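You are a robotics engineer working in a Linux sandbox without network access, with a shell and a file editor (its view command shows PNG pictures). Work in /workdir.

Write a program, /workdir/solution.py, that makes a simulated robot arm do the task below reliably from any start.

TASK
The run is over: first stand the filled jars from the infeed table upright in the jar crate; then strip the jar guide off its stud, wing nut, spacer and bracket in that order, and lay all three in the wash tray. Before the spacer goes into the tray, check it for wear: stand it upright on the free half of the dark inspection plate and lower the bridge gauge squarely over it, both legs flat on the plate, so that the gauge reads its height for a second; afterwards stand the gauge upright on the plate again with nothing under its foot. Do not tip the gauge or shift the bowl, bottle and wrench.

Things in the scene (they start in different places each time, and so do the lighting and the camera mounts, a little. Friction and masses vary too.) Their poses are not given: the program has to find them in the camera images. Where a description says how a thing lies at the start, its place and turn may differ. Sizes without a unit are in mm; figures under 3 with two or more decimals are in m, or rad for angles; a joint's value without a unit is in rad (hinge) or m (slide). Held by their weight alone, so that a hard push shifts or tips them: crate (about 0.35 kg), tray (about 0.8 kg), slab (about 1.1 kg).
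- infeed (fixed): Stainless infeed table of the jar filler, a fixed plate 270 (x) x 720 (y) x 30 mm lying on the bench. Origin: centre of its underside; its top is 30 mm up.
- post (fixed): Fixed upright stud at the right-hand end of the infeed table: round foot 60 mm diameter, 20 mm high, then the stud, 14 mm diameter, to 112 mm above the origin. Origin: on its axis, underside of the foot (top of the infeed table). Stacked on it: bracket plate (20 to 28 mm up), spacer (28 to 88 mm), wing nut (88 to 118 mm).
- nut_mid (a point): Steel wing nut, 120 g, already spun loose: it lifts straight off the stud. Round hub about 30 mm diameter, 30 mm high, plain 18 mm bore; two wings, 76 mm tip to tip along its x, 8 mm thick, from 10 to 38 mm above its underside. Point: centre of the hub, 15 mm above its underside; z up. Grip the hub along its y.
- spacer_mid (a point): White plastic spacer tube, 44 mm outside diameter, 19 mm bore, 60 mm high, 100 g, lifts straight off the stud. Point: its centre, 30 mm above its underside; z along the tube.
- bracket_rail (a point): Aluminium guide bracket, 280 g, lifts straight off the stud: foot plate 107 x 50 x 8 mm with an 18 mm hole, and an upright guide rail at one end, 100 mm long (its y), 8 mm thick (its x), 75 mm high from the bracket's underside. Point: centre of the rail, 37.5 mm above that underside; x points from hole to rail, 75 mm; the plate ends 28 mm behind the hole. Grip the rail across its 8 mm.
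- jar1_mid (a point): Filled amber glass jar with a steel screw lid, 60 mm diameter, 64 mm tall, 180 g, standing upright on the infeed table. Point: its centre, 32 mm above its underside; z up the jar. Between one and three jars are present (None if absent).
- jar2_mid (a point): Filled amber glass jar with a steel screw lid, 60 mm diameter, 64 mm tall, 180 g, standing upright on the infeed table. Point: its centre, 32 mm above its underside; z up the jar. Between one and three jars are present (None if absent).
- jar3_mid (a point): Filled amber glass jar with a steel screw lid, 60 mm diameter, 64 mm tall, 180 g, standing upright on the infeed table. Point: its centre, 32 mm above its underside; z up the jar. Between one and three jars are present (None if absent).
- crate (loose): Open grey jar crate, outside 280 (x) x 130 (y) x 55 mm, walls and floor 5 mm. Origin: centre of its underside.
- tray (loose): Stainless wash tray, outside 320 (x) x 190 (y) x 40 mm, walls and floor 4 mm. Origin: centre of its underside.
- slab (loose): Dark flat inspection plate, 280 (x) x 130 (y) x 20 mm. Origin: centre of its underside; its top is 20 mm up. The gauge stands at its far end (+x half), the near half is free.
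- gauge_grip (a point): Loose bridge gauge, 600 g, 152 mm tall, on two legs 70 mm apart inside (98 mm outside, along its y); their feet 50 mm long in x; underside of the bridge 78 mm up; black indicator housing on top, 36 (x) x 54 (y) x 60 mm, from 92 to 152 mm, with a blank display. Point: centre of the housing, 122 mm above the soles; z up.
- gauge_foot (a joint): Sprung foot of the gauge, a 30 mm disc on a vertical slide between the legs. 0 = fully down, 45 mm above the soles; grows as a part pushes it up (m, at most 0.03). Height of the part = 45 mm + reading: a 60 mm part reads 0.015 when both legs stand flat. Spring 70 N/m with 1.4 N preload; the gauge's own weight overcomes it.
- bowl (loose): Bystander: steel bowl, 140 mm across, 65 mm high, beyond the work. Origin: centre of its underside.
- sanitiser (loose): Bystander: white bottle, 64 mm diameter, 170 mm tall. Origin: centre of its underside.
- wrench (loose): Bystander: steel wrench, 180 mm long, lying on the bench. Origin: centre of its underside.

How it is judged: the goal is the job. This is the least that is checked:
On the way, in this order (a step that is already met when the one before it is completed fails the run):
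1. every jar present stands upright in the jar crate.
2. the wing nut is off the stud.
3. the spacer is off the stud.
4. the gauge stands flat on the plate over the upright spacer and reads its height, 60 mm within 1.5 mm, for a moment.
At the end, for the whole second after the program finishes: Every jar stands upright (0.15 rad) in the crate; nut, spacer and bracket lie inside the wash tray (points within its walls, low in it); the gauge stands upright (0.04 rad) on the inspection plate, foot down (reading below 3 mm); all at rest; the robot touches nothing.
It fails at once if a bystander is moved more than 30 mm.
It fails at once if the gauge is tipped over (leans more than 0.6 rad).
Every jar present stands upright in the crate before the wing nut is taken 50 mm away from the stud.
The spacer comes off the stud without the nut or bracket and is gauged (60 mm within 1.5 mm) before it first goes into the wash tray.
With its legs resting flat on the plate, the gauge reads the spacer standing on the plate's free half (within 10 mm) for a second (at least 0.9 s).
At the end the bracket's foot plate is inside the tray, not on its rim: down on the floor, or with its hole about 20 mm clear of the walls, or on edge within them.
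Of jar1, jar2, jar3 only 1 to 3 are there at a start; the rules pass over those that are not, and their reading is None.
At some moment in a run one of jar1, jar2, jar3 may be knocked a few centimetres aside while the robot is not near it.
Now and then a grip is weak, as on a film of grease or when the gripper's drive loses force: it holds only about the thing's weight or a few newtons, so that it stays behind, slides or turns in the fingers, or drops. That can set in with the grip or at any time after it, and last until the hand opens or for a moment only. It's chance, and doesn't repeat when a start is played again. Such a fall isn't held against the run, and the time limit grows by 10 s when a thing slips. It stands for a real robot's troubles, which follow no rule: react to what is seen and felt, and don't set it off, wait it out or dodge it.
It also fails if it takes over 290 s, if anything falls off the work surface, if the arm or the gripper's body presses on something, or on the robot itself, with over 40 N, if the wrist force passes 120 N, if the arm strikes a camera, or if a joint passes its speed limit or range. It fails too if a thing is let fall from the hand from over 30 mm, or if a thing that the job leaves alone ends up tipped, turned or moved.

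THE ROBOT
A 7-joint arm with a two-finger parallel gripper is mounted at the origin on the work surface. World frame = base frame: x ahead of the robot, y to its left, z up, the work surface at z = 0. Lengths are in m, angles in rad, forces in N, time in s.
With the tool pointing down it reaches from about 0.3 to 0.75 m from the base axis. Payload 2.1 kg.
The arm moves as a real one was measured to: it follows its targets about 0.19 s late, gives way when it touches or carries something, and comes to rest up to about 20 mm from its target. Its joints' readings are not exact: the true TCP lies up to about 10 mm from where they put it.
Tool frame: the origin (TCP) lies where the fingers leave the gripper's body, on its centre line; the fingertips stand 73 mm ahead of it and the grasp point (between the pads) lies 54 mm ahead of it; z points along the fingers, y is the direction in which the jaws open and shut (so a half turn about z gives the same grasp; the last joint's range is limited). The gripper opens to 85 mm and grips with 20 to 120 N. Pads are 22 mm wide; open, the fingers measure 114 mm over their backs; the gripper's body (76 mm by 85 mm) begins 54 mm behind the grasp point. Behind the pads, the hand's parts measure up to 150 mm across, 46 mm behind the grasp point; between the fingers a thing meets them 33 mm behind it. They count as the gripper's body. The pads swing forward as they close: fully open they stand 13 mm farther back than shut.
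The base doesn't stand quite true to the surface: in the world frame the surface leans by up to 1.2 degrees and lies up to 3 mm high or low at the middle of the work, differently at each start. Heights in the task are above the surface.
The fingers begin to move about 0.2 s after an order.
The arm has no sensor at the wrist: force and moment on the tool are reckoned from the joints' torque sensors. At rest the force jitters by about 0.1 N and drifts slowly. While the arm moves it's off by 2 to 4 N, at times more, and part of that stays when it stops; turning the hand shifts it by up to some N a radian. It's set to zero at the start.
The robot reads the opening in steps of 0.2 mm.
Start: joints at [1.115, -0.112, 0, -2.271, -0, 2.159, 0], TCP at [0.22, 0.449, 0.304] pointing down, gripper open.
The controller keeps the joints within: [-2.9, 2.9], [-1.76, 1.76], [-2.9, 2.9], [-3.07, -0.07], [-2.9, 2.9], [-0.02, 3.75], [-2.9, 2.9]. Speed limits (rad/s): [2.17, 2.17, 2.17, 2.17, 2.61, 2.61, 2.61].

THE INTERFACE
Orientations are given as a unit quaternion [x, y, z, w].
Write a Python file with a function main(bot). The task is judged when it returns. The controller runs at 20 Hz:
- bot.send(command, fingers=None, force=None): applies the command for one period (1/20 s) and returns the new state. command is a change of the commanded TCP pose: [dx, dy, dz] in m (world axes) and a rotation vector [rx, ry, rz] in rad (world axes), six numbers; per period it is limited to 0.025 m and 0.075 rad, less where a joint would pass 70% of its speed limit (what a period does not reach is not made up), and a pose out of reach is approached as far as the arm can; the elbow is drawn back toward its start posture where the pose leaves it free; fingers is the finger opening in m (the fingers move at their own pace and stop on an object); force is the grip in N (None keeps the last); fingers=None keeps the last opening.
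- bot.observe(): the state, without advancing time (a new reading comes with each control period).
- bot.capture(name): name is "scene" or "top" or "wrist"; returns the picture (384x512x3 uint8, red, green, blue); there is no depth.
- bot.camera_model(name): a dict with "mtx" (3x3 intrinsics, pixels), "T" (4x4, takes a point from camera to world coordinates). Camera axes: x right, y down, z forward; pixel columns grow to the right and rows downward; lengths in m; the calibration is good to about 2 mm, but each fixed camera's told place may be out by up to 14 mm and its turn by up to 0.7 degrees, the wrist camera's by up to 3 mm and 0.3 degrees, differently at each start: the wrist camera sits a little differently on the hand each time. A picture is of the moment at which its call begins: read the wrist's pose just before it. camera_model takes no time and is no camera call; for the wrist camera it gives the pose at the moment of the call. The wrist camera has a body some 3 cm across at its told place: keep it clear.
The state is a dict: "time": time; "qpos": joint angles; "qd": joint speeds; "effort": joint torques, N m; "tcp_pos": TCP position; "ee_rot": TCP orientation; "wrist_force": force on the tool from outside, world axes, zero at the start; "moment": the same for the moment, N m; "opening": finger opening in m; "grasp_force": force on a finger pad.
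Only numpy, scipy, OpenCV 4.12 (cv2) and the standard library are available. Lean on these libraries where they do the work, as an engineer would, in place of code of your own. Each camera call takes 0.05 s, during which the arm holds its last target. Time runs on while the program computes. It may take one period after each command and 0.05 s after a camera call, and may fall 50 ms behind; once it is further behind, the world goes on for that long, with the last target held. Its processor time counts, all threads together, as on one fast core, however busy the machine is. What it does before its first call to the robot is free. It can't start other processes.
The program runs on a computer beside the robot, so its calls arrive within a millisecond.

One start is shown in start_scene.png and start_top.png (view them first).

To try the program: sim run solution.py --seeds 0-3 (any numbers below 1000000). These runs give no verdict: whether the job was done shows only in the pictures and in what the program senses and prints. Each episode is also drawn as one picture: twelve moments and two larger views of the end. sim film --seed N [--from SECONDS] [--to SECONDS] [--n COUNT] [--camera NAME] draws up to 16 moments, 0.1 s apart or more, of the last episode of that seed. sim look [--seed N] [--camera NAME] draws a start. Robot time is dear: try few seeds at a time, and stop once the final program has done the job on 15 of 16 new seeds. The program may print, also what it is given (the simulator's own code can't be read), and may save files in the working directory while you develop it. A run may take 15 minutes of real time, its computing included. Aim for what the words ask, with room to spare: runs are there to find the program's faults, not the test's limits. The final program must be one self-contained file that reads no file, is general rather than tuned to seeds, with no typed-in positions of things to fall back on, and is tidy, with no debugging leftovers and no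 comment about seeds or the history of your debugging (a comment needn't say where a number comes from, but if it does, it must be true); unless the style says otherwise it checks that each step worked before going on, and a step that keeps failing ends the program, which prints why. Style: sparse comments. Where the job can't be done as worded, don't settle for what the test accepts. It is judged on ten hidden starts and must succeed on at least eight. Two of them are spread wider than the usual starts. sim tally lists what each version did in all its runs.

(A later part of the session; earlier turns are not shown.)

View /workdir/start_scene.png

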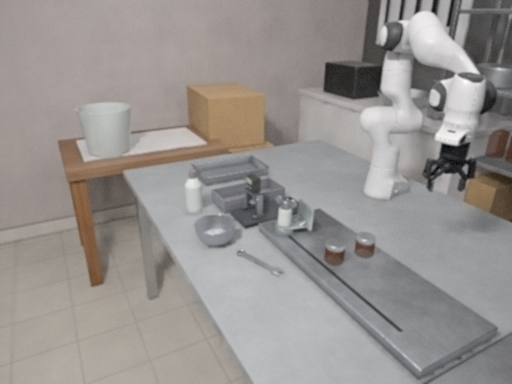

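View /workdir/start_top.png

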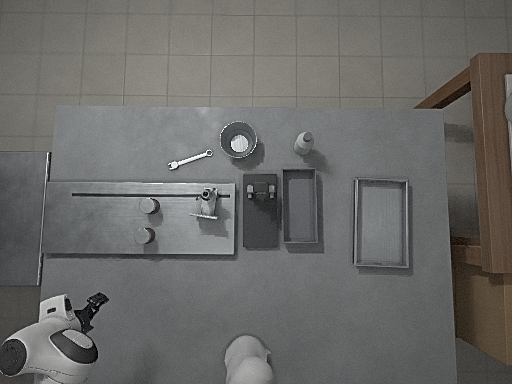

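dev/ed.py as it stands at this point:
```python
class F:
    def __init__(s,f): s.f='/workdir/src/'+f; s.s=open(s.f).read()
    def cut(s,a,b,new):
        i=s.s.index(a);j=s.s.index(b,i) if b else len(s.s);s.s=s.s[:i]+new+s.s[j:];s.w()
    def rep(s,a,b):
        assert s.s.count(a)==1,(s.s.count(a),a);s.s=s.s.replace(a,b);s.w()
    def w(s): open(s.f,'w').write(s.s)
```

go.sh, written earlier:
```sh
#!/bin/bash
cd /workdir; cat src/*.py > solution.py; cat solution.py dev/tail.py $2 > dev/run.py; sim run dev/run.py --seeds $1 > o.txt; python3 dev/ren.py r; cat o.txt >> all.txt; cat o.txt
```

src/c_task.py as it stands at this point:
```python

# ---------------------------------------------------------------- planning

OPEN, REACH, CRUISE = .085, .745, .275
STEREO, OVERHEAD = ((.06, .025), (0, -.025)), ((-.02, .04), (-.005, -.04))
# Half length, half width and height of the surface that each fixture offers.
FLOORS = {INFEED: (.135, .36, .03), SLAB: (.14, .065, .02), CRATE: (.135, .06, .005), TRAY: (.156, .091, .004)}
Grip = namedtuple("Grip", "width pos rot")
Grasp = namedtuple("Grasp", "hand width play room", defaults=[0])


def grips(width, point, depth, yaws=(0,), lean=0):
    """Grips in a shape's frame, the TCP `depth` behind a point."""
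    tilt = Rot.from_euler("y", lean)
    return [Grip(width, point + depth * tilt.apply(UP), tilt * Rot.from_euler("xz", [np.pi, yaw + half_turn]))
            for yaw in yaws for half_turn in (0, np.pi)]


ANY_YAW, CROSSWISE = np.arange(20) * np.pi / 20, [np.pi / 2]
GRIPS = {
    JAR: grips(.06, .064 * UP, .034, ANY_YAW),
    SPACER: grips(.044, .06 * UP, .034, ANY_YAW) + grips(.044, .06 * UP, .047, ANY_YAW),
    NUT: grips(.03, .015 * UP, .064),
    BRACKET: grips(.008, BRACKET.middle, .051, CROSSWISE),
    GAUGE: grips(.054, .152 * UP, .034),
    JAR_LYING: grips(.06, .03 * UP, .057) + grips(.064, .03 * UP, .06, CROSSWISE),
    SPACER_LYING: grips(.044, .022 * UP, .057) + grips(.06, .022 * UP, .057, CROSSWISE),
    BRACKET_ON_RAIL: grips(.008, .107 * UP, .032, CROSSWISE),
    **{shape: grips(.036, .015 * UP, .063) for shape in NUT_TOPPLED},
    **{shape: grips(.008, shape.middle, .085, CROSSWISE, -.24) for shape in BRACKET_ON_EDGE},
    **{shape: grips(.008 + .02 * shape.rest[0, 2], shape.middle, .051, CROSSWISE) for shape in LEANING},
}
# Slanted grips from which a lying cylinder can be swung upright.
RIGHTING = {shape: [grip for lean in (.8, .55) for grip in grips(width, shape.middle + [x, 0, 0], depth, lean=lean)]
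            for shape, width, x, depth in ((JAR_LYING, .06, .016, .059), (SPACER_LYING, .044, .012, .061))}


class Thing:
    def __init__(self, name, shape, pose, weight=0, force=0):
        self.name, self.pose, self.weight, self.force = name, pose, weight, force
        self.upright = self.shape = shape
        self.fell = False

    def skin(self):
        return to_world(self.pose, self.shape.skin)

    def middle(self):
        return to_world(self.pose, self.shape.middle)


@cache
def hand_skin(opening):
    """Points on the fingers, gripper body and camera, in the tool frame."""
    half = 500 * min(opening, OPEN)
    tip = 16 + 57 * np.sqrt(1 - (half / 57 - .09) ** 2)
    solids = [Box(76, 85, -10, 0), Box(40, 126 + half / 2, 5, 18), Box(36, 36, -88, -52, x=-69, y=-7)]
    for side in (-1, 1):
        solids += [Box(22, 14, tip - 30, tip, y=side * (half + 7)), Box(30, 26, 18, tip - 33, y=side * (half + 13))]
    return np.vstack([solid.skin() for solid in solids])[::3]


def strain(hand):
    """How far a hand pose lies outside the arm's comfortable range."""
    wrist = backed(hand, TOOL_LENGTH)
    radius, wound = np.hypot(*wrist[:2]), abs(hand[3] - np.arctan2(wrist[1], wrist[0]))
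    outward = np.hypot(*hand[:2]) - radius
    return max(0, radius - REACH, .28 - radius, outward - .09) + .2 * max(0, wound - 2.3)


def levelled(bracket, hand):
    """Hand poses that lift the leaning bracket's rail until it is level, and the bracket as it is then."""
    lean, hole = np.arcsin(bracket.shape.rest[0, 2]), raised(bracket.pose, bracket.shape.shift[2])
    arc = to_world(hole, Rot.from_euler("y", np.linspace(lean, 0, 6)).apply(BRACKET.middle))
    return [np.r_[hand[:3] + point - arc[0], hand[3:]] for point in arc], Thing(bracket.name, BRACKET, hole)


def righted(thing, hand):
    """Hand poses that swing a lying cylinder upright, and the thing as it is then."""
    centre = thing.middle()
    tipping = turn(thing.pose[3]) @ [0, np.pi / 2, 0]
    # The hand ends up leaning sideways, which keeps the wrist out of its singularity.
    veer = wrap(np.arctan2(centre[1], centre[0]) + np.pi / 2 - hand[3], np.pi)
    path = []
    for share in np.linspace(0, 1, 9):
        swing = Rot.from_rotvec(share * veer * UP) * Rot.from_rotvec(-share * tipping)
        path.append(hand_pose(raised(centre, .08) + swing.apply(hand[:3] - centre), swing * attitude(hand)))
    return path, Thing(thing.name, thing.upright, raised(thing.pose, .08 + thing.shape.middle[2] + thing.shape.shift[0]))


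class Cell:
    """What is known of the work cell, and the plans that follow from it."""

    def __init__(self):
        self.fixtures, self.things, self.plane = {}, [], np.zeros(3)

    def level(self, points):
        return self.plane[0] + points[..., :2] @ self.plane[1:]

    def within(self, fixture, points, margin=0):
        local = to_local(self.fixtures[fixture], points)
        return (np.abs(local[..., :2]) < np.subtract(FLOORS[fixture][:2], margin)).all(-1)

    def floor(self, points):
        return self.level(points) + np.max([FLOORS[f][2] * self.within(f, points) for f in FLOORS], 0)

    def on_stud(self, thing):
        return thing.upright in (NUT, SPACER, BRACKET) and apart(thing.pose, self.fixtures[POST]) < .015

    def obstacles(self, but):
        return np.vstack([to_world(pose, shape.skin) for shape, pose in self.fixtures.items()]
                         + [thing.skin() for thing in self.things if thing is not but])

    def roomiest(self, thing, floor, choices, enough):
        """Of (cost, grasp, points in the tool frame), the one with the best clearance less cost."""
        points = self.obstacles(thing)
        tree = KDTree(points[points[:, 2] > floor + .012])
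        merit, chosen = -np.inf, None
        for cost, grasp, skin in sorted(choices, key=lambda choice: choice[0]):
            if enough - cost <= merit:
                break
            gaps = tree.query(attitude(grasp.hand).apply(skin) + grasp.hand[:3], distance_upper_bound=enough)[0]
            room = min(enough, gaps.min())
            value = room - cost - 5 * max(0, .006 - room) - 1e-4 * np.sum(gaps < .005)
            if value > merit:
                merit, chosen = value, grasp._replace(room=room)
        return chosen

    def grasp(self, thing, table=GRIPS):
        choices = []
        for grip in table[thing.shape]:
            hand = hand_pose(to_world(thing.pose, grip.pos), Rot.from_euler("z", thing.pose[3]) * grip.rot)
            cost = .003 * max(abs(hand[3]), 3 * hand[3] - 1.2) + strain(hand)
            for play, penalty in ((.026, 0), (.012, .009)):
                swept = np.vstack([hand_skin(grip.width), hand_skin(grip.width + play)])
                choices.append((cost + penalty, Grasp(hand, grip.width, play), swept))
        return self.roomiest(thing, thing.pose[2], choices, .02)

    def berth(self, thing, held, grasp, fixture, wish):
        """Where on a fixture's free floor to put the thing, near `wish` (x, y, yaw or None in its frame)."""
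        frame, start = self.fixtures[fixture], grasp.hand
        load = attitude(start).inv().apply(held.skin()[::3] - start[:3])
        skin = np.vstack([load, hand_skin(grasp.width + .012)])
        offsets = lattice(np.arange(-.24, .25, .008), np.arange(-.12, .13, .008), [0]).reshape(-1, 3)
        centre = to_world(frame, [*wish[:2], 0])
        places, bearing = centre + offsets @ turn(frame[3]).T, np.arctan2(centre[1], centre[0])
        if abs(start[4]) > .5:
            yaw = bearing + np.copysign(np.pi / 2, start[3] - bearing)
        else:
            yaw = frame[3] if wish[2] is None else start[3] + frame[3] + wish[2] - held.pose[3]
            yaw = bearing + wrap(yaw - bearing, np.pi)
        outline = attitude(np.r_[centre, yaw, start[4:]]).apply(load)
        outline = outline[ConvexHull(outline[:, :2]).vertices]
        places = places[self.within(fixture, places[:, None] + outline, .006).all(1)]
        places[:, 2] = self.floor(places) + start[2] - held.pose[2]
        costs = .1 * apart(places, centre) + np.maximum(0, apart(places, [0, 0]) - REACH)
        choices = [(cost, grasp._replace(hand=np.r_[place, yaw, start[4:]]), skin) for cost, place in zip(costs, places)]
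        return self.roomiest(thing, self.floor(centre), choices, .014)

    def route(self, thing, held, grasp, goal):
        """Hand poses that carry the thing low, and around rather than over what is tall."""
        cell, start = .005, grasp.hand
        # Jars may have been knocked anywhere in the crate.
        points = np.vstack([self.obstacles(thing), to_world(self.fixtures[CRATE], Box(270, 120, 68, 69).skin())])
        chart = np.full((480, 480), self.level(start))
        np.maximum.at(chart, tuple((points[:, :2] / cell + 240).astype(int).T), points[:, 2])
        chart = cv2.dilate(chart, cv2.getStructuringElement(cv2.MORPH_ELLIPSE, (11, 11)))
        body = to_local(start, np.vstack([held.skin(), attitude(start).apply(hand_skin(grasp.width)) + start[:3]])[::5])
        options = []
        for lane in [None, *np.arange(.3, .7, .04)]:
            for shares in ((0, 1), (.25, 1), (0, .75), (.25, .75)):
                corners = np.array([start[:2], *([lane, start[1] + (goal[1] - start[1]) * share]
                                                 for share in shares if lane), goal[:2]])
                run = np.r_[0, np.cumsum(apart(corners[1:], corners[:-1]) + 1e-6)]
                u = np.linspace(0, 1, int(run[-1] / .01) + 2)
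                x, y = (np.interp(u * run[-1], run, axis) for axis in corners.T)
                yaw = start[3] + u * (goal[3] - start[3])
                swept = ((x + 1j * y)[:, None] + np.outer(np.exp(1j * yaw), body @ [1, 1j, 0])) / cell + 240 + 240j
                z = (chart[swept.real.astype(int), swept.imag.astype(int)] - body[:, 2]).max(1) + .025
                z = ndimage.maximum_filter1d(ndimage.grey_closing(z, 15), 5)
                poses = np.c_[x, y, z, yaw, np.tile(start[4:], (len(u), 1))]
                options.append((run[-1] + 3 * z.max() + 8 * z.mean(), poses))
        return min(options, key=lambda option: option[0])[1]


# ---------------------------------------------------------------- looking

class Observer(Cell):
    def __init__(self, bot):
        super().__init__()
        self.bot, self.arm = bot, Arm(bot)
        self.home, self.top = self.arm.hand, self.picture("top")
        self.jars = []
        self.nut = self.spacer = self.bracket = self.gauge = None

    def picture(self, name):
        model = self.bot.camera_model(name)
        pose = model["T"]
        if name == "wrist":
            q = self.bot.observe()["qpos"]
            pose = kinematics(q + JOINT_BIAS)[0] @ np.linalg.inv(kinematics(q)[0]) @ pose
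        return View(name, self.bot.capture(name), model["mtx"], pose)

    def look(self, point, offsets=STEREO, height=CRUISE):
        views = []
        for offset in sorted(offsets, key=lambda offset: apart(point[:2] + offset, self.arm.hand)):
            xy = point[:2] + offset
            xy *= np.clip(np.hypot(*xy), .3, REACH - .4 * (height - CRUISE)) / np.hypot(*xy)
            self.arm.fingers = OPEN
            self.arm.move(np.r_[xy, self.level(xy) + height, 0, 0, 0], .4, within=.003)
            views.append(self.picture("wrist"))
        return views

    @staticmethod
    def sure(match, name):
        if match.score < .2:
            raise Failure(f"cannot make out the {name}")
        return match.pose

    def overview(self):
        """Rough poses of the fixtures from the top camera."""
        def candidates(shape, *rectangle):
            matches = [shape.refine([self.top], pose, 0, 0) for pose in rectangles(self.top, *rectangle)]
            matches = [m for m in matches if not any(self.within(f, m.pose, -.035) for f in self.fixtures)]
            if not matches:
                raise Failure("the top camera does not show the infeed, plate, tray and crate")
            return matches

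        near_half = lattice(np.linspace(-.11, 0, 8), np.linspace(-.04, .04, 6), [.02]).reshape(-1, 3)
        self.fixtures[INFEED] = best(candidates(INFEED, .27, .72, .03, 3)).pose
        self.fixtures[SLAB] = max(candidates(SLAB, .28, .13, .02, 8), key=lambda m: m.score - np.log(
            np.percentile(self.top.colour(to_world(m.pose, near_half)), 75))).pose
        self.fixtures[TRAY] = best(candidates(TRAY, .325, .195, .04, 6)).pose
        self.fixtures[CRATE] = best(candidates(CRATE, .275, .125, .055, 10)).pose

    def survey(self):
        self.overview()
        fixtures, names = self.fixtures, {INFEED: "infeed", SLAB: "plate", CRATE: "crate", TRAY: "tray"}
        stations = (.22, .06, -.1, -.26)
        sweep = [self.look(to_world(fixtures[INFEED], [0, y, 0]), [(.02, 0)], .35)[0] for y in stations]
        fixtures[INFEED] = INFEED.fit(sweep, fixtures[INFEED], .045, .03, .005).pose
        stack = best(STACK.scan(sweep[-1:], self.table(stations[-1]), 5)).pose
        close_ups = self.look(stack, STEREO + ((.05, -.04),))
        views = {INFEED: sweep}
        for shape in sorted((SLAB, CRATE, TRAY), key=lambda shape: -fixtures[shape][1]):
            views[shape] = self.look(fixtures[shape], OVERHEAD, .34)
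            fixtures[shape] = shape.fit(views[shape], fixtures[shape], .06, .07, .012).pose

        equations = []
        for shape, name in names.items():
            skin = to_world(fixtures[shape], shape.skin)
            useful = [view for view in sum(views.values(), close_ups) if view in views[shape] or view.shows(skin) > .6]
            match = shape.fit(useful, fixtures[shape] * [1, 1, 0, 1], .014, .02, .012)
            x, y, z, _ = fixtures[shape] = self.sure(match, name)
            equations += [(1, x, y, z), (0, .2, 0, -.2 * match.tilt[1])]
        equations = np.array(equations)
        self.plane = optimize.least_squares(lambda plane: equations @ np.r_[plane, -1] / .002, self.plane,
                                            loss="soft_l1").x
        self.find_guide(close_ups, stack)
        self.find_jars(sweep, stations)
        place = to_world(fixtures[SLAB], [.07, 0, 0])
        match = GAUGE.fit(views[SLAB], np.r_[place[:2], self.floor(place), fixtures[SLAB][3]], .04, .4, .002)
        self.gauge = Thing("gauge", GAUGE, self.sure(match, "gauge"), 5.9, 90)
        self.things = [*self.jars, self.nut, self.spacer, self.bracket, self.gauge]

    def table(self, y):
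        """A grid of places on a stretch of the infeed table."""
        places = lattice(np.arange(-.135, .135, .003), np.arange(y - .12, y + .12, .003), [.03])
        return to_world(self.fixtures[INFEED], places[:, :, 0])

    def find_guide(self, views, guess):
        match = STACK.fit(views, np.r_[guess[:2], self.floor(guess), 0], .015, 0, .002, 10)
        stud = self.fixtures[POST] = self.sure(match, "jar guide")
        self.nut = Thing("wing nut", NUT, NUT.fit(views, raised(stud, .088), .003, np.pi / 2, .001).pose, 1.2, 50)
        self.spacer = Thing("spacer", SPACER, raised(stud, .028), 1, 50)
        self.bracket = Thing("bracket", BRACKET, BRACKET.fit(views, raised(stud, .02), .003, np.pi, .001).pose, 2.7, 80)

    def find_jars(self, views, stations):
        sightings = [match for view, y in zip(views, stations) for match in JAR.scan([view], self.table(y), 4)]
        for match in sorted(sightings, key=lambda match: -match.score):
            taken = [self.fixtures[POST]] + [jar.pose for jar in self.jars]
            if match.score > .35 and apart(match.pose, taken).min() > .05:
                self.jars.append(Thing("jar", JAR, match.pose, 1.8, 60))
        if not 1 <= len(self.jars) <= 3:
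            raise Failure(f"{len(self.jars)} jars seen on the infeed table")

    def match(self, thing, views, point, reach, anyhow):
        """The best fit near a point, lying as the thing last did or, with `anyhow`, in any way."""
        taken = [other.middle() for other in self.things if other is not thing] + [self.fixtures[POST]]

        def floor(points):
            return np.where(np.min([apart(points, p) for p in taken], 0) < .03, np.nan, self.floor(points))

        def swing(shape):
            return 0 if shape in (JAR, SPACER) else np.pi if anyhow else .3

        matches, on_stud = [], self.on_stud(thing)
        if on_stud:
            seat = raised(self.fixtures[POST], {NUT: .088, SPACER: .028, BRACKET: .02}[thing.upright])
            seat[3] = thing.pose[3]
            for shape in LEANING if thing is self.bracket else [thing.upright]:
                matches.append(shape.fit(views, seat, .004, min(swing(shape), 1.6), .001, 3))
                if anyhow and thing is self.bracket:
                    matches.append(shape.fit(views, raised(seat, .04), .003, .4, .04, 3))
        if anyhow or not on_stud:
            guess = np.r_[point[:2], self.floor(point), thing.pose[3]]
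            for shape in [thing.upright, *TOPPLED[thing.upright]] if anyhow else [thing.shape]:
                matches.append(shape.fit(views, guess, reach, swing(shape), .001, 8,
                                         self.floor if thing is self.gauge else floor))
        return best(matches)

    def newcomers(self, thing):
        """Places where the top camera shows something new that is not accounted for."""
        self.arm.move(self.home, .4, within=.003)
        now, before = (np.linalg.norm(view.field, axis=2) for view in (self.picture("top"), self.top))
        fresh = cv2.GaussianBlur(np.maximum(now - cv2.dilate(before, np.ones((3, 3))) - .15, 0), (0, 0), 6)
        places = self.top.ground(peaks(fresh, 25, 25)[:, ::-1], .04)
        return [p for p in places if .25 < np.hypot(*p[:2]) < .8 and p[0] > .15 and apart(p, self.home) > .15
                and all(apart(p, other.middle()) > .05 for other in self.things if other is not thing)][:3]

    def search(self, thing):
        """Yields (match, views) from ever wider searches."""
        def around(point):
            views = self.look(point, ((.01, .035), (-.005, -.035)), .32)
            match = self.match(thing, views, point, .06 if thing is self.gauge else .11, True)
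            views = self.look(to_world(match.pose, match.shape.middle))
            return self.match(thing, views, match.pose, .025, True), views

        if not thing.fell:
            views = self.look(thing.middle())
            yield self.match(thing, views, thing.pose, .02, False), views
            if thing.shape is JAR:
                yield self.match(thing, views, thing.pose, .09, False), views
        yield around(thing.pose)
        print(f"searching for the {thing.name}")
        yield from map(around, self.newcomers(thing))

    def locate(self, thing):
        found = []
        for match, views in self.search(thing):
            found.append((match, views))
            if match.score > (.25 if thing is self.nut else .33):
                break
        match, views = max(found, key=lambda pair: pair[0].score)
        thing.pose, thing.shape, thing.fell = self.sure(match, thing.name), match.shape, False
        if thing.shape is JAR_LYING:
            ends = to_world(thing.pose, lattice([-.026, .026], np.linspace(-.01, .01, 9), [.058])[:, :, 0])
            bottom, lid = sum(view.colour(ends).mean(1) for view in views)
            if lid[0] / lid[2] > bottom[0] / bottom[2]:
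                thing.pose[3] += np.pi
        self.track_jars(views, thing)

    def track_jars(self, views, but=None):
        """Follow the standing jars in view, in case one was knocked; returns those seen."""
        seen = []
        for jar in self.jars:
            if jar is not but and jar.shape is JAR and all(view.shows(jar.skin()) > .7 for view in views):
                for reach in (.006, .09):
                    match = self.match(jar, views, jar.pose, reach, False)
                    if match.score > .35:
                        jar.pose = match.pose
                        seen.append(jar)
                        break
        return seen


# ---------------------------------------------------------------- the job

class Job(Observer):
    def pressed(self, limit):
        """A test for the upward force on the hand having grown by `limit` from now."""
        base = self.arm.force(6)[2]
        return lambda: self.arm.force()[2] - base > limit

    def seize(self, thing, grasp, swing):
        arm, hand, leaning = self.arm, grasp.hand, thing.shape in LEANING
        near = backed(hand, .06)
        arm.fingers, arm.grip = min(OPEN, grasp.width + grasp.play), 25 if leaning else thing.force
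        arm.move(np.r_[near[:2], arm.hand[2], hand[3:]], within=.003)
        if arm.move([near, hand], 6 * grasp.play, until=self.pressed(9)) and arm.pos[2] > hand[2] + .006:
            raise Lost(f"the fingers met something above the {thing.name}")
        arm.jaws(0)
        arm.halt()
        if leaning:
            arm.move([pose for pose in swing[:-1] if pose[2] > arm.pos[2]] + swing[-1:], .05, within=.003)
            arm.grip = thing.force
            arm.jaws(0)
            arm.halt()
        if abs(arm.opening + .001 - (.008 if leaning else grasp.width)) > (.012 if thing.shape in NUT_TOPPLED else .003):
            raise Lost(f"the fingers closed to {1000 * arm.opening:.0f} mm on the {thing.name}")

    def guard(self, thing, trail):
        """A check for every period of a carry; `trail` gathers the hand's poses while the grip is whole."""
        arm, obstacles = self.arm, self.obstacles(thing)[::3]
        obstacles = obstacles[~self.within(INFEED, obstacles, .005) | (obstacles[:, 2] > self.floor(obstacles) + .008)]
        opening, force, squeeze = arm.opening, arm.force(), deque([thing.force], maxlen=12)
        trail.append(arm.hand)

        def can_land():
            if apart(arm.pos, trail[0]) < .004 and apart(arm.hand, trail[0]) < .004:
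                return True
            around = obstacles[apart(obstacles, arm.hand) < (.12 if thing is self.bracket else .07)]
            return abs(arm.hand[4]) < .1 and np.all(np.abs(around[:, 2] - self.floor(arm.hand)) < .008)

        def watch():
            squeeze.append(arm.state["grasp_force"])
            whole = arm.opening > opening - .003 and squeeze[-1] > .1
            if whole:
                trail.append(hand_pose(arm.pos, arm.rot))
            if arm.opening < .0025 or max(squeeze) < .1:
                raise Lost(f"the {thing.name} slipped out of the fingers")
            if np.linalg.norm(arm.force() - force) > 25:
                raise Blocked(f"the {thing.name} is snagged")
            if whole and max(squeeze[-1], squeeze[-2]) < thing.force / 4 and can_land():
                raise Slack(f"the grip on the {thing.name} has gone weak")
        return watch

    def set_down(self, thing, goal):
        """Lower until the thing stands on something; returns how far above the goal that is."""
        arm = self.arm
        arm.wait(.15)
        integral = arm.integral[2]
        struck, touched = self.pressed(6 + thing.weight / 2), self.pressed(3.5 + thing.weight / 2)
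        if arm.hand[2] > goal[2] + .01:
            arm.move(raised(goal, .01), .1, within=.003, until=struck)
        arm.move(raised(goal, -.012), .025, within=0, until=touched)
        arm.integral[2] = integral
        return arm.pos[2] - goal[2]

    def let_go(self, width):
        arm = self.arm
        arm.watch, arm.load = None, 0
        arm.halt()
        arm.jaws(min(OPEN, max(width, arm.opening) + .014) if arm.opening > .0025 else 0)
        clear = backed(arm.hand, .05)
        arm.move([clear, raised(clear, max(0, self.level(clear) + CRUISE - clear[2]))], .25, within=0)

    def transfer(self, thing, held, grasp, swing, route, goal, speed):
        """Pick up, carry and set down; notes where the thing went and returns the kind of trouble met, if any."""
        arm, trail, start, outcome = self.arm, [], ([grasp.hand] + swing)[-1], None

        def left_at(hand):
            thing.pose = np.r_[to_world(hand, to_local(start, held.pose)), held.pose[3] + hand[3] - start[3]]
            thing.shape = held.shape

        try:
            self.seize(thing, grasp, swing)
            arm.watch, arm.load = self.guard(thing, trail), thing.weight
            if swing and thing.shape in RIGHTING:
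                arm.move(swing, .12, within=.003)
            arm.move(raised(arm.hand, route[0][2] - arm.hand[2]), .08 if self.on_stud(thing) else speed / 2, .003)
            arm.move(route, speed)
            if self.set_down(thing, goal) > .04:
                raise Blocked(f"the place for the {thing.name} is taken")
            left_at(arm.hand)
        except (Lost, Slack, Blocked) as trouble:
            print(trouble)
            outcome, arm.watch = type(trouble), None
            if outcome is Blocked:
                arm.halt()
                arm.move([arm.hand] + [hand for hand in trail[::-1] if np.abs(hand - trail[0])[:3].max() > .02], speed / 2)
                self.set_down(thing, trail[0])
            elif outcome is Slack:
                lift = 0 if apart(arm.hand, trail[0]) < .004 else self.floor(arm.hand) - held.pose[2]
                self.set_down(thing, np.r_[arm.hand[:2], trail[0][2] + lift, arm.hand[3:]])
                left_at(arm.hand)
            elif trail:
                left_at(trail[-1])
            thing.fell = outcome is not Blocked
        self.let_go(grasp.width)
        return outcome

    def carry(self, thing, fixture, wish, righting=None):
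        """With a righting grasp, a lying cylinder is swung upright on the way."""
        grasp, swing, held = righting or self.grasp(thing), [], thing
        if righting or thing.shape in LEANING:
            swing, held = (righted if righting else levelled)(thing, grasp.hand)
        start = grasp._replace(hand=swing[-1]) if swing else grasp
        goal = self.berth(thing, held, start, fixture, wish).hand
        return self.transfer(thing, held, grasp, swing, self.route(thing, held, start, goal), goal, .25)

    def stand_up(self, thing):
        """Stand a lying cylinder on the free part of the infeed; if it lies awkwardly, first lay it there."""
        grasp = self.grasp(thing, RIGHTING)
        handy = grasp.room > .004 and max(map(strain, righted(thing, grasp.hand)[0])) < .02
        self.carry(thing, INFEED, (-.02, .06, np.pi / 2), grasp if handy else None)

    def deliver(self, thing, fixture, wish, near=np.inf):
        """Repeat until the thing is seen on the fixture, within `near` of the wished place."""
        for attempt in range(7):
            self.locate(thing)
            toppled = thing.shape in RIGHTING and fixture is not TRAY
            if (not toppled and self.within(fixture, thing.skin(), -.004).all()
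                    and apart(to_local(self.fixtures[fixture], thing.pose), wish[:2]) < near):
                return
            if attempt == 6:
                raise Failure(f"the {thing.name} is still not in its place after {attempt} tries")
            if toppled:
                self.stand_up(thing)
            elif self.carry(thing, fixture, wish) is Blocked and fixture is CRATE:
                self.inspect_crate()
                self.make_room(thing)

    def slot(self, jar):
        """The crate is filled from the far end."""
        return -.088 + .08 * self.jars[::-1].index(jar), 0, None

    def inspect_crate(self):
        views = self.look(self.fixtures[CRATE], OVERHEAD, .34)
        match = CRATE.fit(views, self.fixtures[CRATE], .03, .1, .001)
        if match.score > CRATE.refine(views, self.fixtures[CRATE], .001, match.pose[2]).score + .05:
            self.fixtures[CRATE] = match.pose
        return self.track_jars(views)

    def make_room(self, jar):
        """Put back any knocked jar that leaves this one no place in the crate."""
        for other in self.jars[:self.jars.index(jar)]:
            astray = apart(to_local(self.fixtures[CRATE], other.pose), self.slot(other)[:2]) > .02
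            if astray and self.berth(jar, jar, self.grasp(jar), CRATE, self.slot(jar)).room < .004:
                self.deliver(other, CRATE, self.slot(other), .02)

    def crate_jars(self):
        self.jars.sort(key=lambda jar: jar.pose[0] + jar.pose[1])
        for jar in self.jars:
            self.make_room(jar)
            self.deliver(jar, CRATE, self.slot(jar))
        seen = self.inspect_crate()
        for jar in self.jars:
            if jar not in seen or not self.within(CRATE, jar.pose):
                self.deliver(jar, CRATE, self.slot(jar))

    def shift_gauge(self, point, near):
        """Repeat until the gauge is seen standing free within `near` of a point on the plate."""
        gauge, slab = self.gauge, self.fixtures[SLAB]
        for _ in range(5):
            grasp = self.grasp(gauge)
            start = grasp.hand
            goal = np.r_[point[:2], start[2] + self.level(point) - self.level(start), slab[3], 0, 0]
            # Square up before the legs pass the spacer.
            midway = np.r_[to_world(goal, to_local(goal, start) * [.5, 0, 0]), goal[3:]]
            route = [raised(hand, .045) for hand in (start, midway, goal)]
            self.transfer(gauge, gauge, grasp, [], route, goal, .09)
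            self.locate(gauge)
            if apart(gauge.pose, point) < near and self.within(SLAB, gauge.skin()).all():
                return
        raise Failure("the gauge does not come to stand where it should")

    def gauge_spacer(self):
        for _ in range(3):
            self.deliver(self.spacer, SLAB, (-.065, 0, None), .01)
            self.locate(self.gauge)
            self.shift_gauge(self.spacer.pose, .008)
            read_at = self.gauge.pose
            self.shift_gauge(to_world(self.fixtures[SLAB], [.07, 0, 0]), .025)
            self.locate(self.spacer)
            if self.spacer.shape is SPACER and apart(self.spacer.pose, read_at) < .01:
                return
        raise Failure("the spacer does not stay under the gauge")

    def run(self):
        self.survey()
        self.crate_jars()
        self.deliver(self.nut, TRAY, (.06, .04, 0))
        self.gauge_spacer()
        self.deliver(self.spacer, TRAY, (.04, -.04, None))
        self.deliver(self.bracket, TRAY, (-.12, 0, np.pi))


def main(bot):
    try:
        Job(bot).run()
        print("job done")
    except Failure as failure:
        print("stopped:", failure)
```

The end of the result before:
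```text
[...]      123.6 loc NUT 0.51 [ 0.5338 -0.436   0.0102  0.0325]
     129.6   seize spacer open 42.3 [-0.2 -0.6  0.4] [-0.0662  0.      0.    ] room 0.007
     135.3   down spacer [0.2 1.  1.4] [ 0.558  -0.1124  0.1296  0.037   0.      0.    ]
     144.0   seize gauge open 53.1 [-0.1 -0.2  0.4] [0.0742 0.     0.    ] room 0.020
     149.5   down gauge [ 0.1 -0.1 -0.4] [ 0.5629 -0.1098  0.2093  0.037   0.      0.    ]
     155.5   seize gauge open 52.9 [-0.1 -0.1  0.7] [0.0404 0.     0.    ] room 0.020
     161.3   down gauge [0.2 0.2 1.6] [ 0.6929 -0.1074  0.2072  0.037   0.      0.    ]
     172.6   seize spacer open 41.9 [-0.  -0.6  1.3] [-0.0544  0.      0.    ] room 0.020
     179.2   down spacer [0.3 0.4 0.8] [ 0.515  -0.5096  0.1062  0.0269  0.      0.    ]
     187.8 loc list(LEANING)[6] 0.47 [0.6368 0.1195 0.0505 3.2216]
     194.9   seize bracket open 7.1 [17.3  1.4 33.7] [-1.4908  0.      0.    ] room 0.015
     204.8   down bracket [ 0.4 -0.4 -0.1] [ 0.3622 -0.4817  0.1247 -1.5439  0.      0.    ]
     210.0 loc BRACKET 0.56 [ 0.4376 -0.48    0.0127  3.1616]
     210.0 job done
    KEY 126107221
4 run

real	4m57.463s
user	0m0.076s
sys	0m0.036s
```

```bash
cd /workdir; python3 - <<'E'
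import sys;sys.path.insert(0,'dev')
from ed import F
c=F('c_task.py')
c.rep("    def on_stud",'''    def beyond(self, points):
        """Bystanders may stand anywhere behind the fixtures."""
        ends = sorted(tuple(to_world(self.fixtures[f], [x, side * y, 0])[1::-1])
                      for f, (x, y, _) in FLOORS.items() for side in (-1, 1))
        return points[..., 0] > np.interp(points[..., 1], *np.transpose(ends))

    def on_stud''')
c.rep("np.arange(.3, .7, .04)","np.arange(.3, max(start[0], goal[0]), .04)")
c.cut("                swept = ((x","                z = ndimage",'''                swept = (x + 1j * y)[:, None] + np.outer(np.exp(1j * yaw), body @ [1, 1j, 0])
                swept = np.dstack([swept.real, swept.imag])
                z = (chart[tuple((swept / cell + 240).astype(int).T)].T - body[:, 2]).max(1) + .025
''')
c.rep("8 * z.mean(), poses","8 * z.mean() + .2 * self.beyond(swept).any(1).sum(), poses")
c.rep("min(swing(shape), 1.6)","swing(shape)")
E
cat > dev/drops.py <<'E'

PLAN={129917467:{('jar',0):2.0,('wing nut',0):3.0},132444978:{('spacer',0):3.0,('gauge',0):1.8},129140619:{('bracket',0):3.6,('jar',0):2.7},136201120:{('spacer',0):.8,('bracket',0):1.0,('wing nut',0):1.6}}
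exec(open('/workdir/dev/plan.txt').read())
def HOOK(bot,patch):
    plan=PLAN[int(abs(np.array(bot.camera_model('top')['T'])[:3].sum())*1e8)];n={};T=[-9]
    def sz(s,r,t,*a):
        k=(t.name,n.get(t.name,0));n[t.name]=k[1]+1
        if k in plan: T[0]=bot.observe()['time']+plan[k];print('INJECT at',T[0])
    patch(Job,'seize',sz);step=Arm.step;base=[0]
    def st(s):
        f=s.fingers;dt=s.state['time']-T[0]
        if dt<0: base[0]=s.opening
        if 0<=dt<.4: s.fingers=base[0]+.008
        try: step(s)
        finally: s.fingers=f
    Arm.step=st
E
sed -i "/^exec(open/d" dev/drops.py; time ./go.sh 1,4,5,7 dev/drops.py | grep -vE "drawn|survey"
```

```text
seed 1: ran (212.23 s, 41.28 s of it while the program computed)
  peaks (forces smoothed over 0.04 s; joint_speed as a share of its limit): {'wrist_N': 10.87, 'joint_speed': 0.48}
  printed:
      24.9 loc JAR 0.53 [0.4438 0.3893 0.0303 0.104 ]
      28.0   seize jar open 58.8 [ 0.9 -0.4  1.1] [-0.0531  0.     -0.    ] room 0.020
      28.0 INJECT at 30.6833
      31.5 the jar slipped out of the fingers
      38.5 loc JAR 0.56 [ 0.3001 -0.0095  0.002   0.1414]
      42.2   seize jar open 58.8 [ 0.6 -0.6  1.1] [-0.0157  0.      0.    ] room 0.020
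      47.6   down jar [ 0.7 -0.3 -1.9] [ 0.4081 -0.1443  0.107   0.0215  0.      0.    ]
      51.2 loc JAR 0.51 [ 0.3922 -0.1766  0.0076  0.1618]
      56.1 loc NUT 0.36 [ 0.6087  0.1508  0.1223 -0.2995]
      58.9   seize wing nut open 28.0 [0.7 1.1 0.9] [-0.2995  0.      0.    ] room 0.008
      66.7   down wing nut [ 0.5 -0.4  1.8] [ 0.591  -0.4475  0.0872 -0.0036  0.      0.    ]
      70.3 loc NUT 0.49 [ 0.592  -0.4506  0.0078 -0.0033]
      74.4 loc SPACER 0.48 [0.6089 0.1511 0.069  0.0022]
      77.2   seize spacer open 42.9 [0.  0.4 1. ] [0.0022 0.     0.    ] room 0.012
      77.5 the grip on the spacer has gone weak
      78.8   down spacer [ -0.4  -0.  -10.7] [0.6089 0.1515 0.177  0.0022 0.     0.    ]
      86.5 loc SPACER 0.48 [0.6089 0.1518 0.0695 0.0683]
      89.2   seize spacer open 41.9 [0.1 0.3 0.7] [0.0683 0.     0.    ] room 0.013
      97.0   down spacer [-0.9 -0.8  0.9] [ 0.4342 -0.2788  0.1315 -0.0018  0.      0.    ]
     100.5 loc SPACER 0.71 [ 0.4379 -0.2812  0.0249 -0.139 ]
     102.8 loc GAUGE 0.52 [ 0.5662 -0.2881  0.0235  0.0874]
     105.3   seize gauge open 53.1 [0.5 0.1 0.6] [0.0874 0.     0.    ] room 0.020
     111.0   down gauge [ 0.1 -0.7  1.3] [ 0.4379 -0.2812  0.2104 -0.0018  0.      0.    ]
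     114.3 loc GAUGE 0.51 [ 0.438  -0.2844  0.025  -0.0039]
     116.8   seize gauge open 52.9 [ 0.  -0.1  0.7] [-0.0039  0.      0.    ] room 0.020
     122.4   down gauge [-0.4  0.   0.4] [ 0.5692 -0.279   0.21   -0.0018  0.      0.    ]
     125.9 loc GAUGE 0.54 [ 0.5702 -0.281   0.0237  0.0004]
     128.2 loc SPACER 0.72 [ 0.4379 -0.2813  0.0248 -0.1618]
     129.9 loc SPACER 0.72 [ 0.4378 -0.2813  0.0249 -0.2145]
     133.1   seize spacer open 41.9 [-0.3 -0.6  1.2] [-0.0574  0.      0.    ] room 0.020
     137.8   down spacer [0.2 0.5 1.3] [ 0.5388 -0.5114  0.1028 -0.0036  0.      0.    ]
     141.4 loc SPACER 0.59 [ 0.5412 -0.5134  0.0077  0.0849]
     145.3 loc list(LEANING)[6] 0.50 [0.6096 0.1502 0.0545 2.8954]
     153.1   seize bracket open 6.9 [16.3 -4.2 33. ] [-1.817  0.     0.   ] room 0.015
     153.1 INJECT at 156.65
     157.3 the bracket slipped out of the fingers
     193.6 loc BRACKET 0.62 [ 0.4804 -0.0028  0.0038  2.9737]
     198.2   seize bracket open 7.1 [ 0.1 -0.6  0.8] [-1.7387  0.     -0.    ] room 0.020
     205.9   down bracket [ 0.6 -0.7  1.1] [ 0.419  -0.4629  0.1204 -1.5744  0.     -0.    ]
     210.9 loc BRACKET 0.59 [ 0.4973 -0.4642  0.0094  3.1413]
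     210.9 job done
    KEY 129140619
seed 4: ran (180.9 s, 77.85 s of it while the program computed)
  peaks (forces smoothed over 0.04 s; joint_speed as a share of its limit): {'wrist_N': 38.28, 'joint_speed': 0.47}
  printed:
      24.7 loc JAR 0.47 [ 0.5181  0.2855  0.0306 -0.0828]
      27.9   seize jar open 58.8 [ 0.5 -0.4  1.2] [0.0743 0.     0.    ] room 0.020
      27.9 INJECT at 29.8583
      30.2 the grip on the jar has gone weak
      30.8   down jar [ 2.3  2.1 23.1] [0.3006 0.1631 0.1015 0.0386 0.     0.    ]
      37.8 loc JAR 0.48 [ 0.3058  0.1648  0.001  -0.1221]
      41.0   seize jar open 59.0 [ 0.8 -0.3  1.3] [0.035 0.    0.   ] room 0.020
      46.5   down jar [-0.2  0.3 -1.8] [ 0.3661 -0.0729  0.1065  0.0043  0.      0.    ]
      50.1 loc JAR 0.52 [ 0.366  -0.0734  0.0071 -0.1417]
      54.6 loc NUT 0.33 [0.5935 0.1423 0.121  1.2863]
      58.8   seize wing nut open 28.2 [ 0.3 -0.1  0.4] [-1.8553  0.      0.    ] room 0.008
      58.8 INJECT at 61.7667
      62.6 the wing nut slipped out of the fingers
      80.9 loc NUT 0.44 [ 0.4314 -0.1031  0.009   0.1878]
      84.3 the fingers met something above the wing nut
     101.0 loc NUT 0.43 [ 0.4322 -0.1094  0.0095  0.2058]
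     103.3 the fingers met something above the wing nut
     122.0 loc NUT 0.43 [ 0.4367 -0.1134  0.0098  0.2188]
     124.2 the fingers met something above the wing nut
     140.7 loc NUT 0.43 [ 0.4403 -0.1152  0.0095  0.2095]
     142.9 the fingers met something above the wing nut
     160.3 loc NUT 0.43 [ 0.4442 -0.1164  0.0094  0.2113]
     162.5 the fingers met something above the wing nut
     179.6 loc NUT 0.44 [ 0.447  -0.117   0.0095  0.2172]
     179.6 stopped: the wing nut is still not in its place after 6 tries
    KEY 129917467
seed 5: stopped at 161.57 s: the arm or the gripper's body pressed on something with over 40 N (gripper body on gauge_c5) (161.57 s, 28.23 s of it while the program computed)
  peaks (forces smoothed over 0.04 s; joint_speed as a share of its limit): {'wrist_N': 22.78, 'joint_speed': 0.7}
  printed:
      24.3 loc JAR 0.46 [0.5161 0.3027 0.0332 0.0128]
      27.5   seize jar open 59.0 [ 0.9 -0.7  1.8] [0.0128 0.     0.    ] room 0.020
      34.5   down jar [ 0.7 -0.1 -1.7] [ 0.3317 -0.1954  0.099  -0.0157  0.      0.    ]
      38.2 loc JAR 0.46 [ 0.3974 -0.2118 -0.0004 -0.1131]
      43.0 loc NUT 0.34 [ 0.5923  0.1379  0.1216 -0.0277]
      45.7   seize wing nut open 28.2 [ 0.5 -0.3  0.5] [-0.0277  0.      0.    ] room 0.008
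      54.2   down wing nut [ 0.5 -0.2  0.3] [ 0.5605 -0.3595  0.0783 -0.0085  0.      0.    ]
      58.0 loc NUT 0.49 [ 0.5613 -0.3597 -0.0012 -0.0155]
      61.8 loc SPACER 0.47 [ 0.5924  0.1387  0.0677 -0.1717]
      64.7   seize spacer open 42.9 [-0.1 -0.5  0.5] [-0.0146  0.      0.    ] room 0.011
      64.7 INJECT at 67.6583
      68.5 the spacer slipped out of the fingers
      76.5 loc SPACER_LYING 0.68 [ 0.4647  0.0897  0.0315 -3.4448]
      82.1   seize spacer open 41.6 [ 1.1 -0.2  2.3] [-0.3032 -0.55    0.    ] room 0.020
      91.3   down spacer [ 0.2 -0.   6.8] [ 0.4993  0.4914  0.1104 -0.7934  1.0208  0.    ]
      96.5 loc SPACER 0.65 [ 0.4633  0.5289  0.0388 -2.847 ]
      99.7   seize spacer open 41.9 [0.3 0.1 1.7] [-0.0196  0.      0.    ] room 0.020
     106.3   down spacer [ 0.7  0.7 -0.4] [ 0.3716 -0.0521  0.1122 -0.0296  0.      0.    ]
     109.8 loc SPACER 0.71 [ 0.3728 -0.0506  0.0193 -3.0148]
     112.0 loc GAUGE 0.44 [ 0.4953 -0.0541  0.0192  0.0438]
     114.5   seize gauge open 53.1 [ 0.2 -0.9  0.8] [0.0438 0.     0.    ] room 0.020
     114.5 INJECT at 116.3167
     117.1 the gauge slipped out of the fingers
     128.2 searching for the gauge
     157.9 loc GAUGE 0.21 [ 0.4743  0.0282  0.0003 -3.1352]
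     161.4   seize gauge open 53.1 [ 2.8 -5.3  7.5] [0.0064 0.     0.    ] room 0.020
    KEY 132444978
seed 7: ran (183.47 s, 73.72 s of it while the program computed)
  peaks (forces smoothed over 0.04 s; joint_speed as a share of its limit): {'wrist_N': 34.37, 'joint_speed': 0.46}
  printed:
      24.7 loc JAR 0.49 [ 0.5002  0.2994  0.0371 -0.0042]
      27.8   seize jar open 58.8 [ 1.  -0.4  1.9] [-0.0042  0.      0.    ] room 0.020
      35.2   down jar [ 0.4  0.7 -0.6] [ 0.4836 -0.2213  0.1029 -0.0339  0.      0.    ]
      38.9 loc JAR 0.56 [ 0.4346 -0.2466  0.0018 -0.0207]
      42.6 loc JAR 0.50 [ 0.5575  0.3884  0.039  -0.0987]
      45.9   seize jar open 58.8 [0.3 0.4 2. ] [0.0584 0.     0.    ] room 0.020
      53.8   down jar [-0.5  0.5 -1.1] [ 0.4996 -0.2218  0.103  -0.0339  0.      0.    ]
      57.4 loc JAR 0.54 [ 0.4995 -0.2221  0.0035 -0.1804]
      62.4 loc NUT 0.37 [0.5857 0.1464 0.1257 0.8724]
      65.6   seize wing nut open 28.0 [ 0.1 -0.1  0.1] [0.8724 0.     0.    ] room 0.008
      65.6 INJECT at 67.18329999999999
      68.0 the wing nut slipped out of the fingers
      86.8 loc list(NUT_TOPPLED)[1] 0.33 [0.6155 0.0514 0.0055 3.0839]
      89.2 the fingers met something above the wing nut
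     106.6 loc list(NUT_TOPPLED)[1] 0.31 [0.6153 0.0515 0.0055 3.0872]
     108.7 the fingers met something above the wing nut
     125.8 loc list(NUT_TOPPLED)[1] 0.32 [0.6154 0.0515 0.0056 3.0898]
     128.2 the fingers met something above the wing nut
     143.7 loc list(NUT_TOPPLED)[1] 0.31 [0.6155 0.0514 0.0057 3.0814]
     146.2 the fingers met something above the wing nut
     163.5 loc list(NUT_TOPPLED)[1] 0.31 [0.6155 0.0514 0.0057 3.0786]
     166.0 the fingers met something above the wing nut
     182.2 loc list(NUT_TOPPLED)[1] 0.32 [0.6155 0.0513 0.0057 3.0773]
     182.2 stopped: the wing nut is still not in its place after 6 tries
    KEY 136201120
4 run

real	5m41.170s
user	0m0.080s
sys	0m0.038s
```

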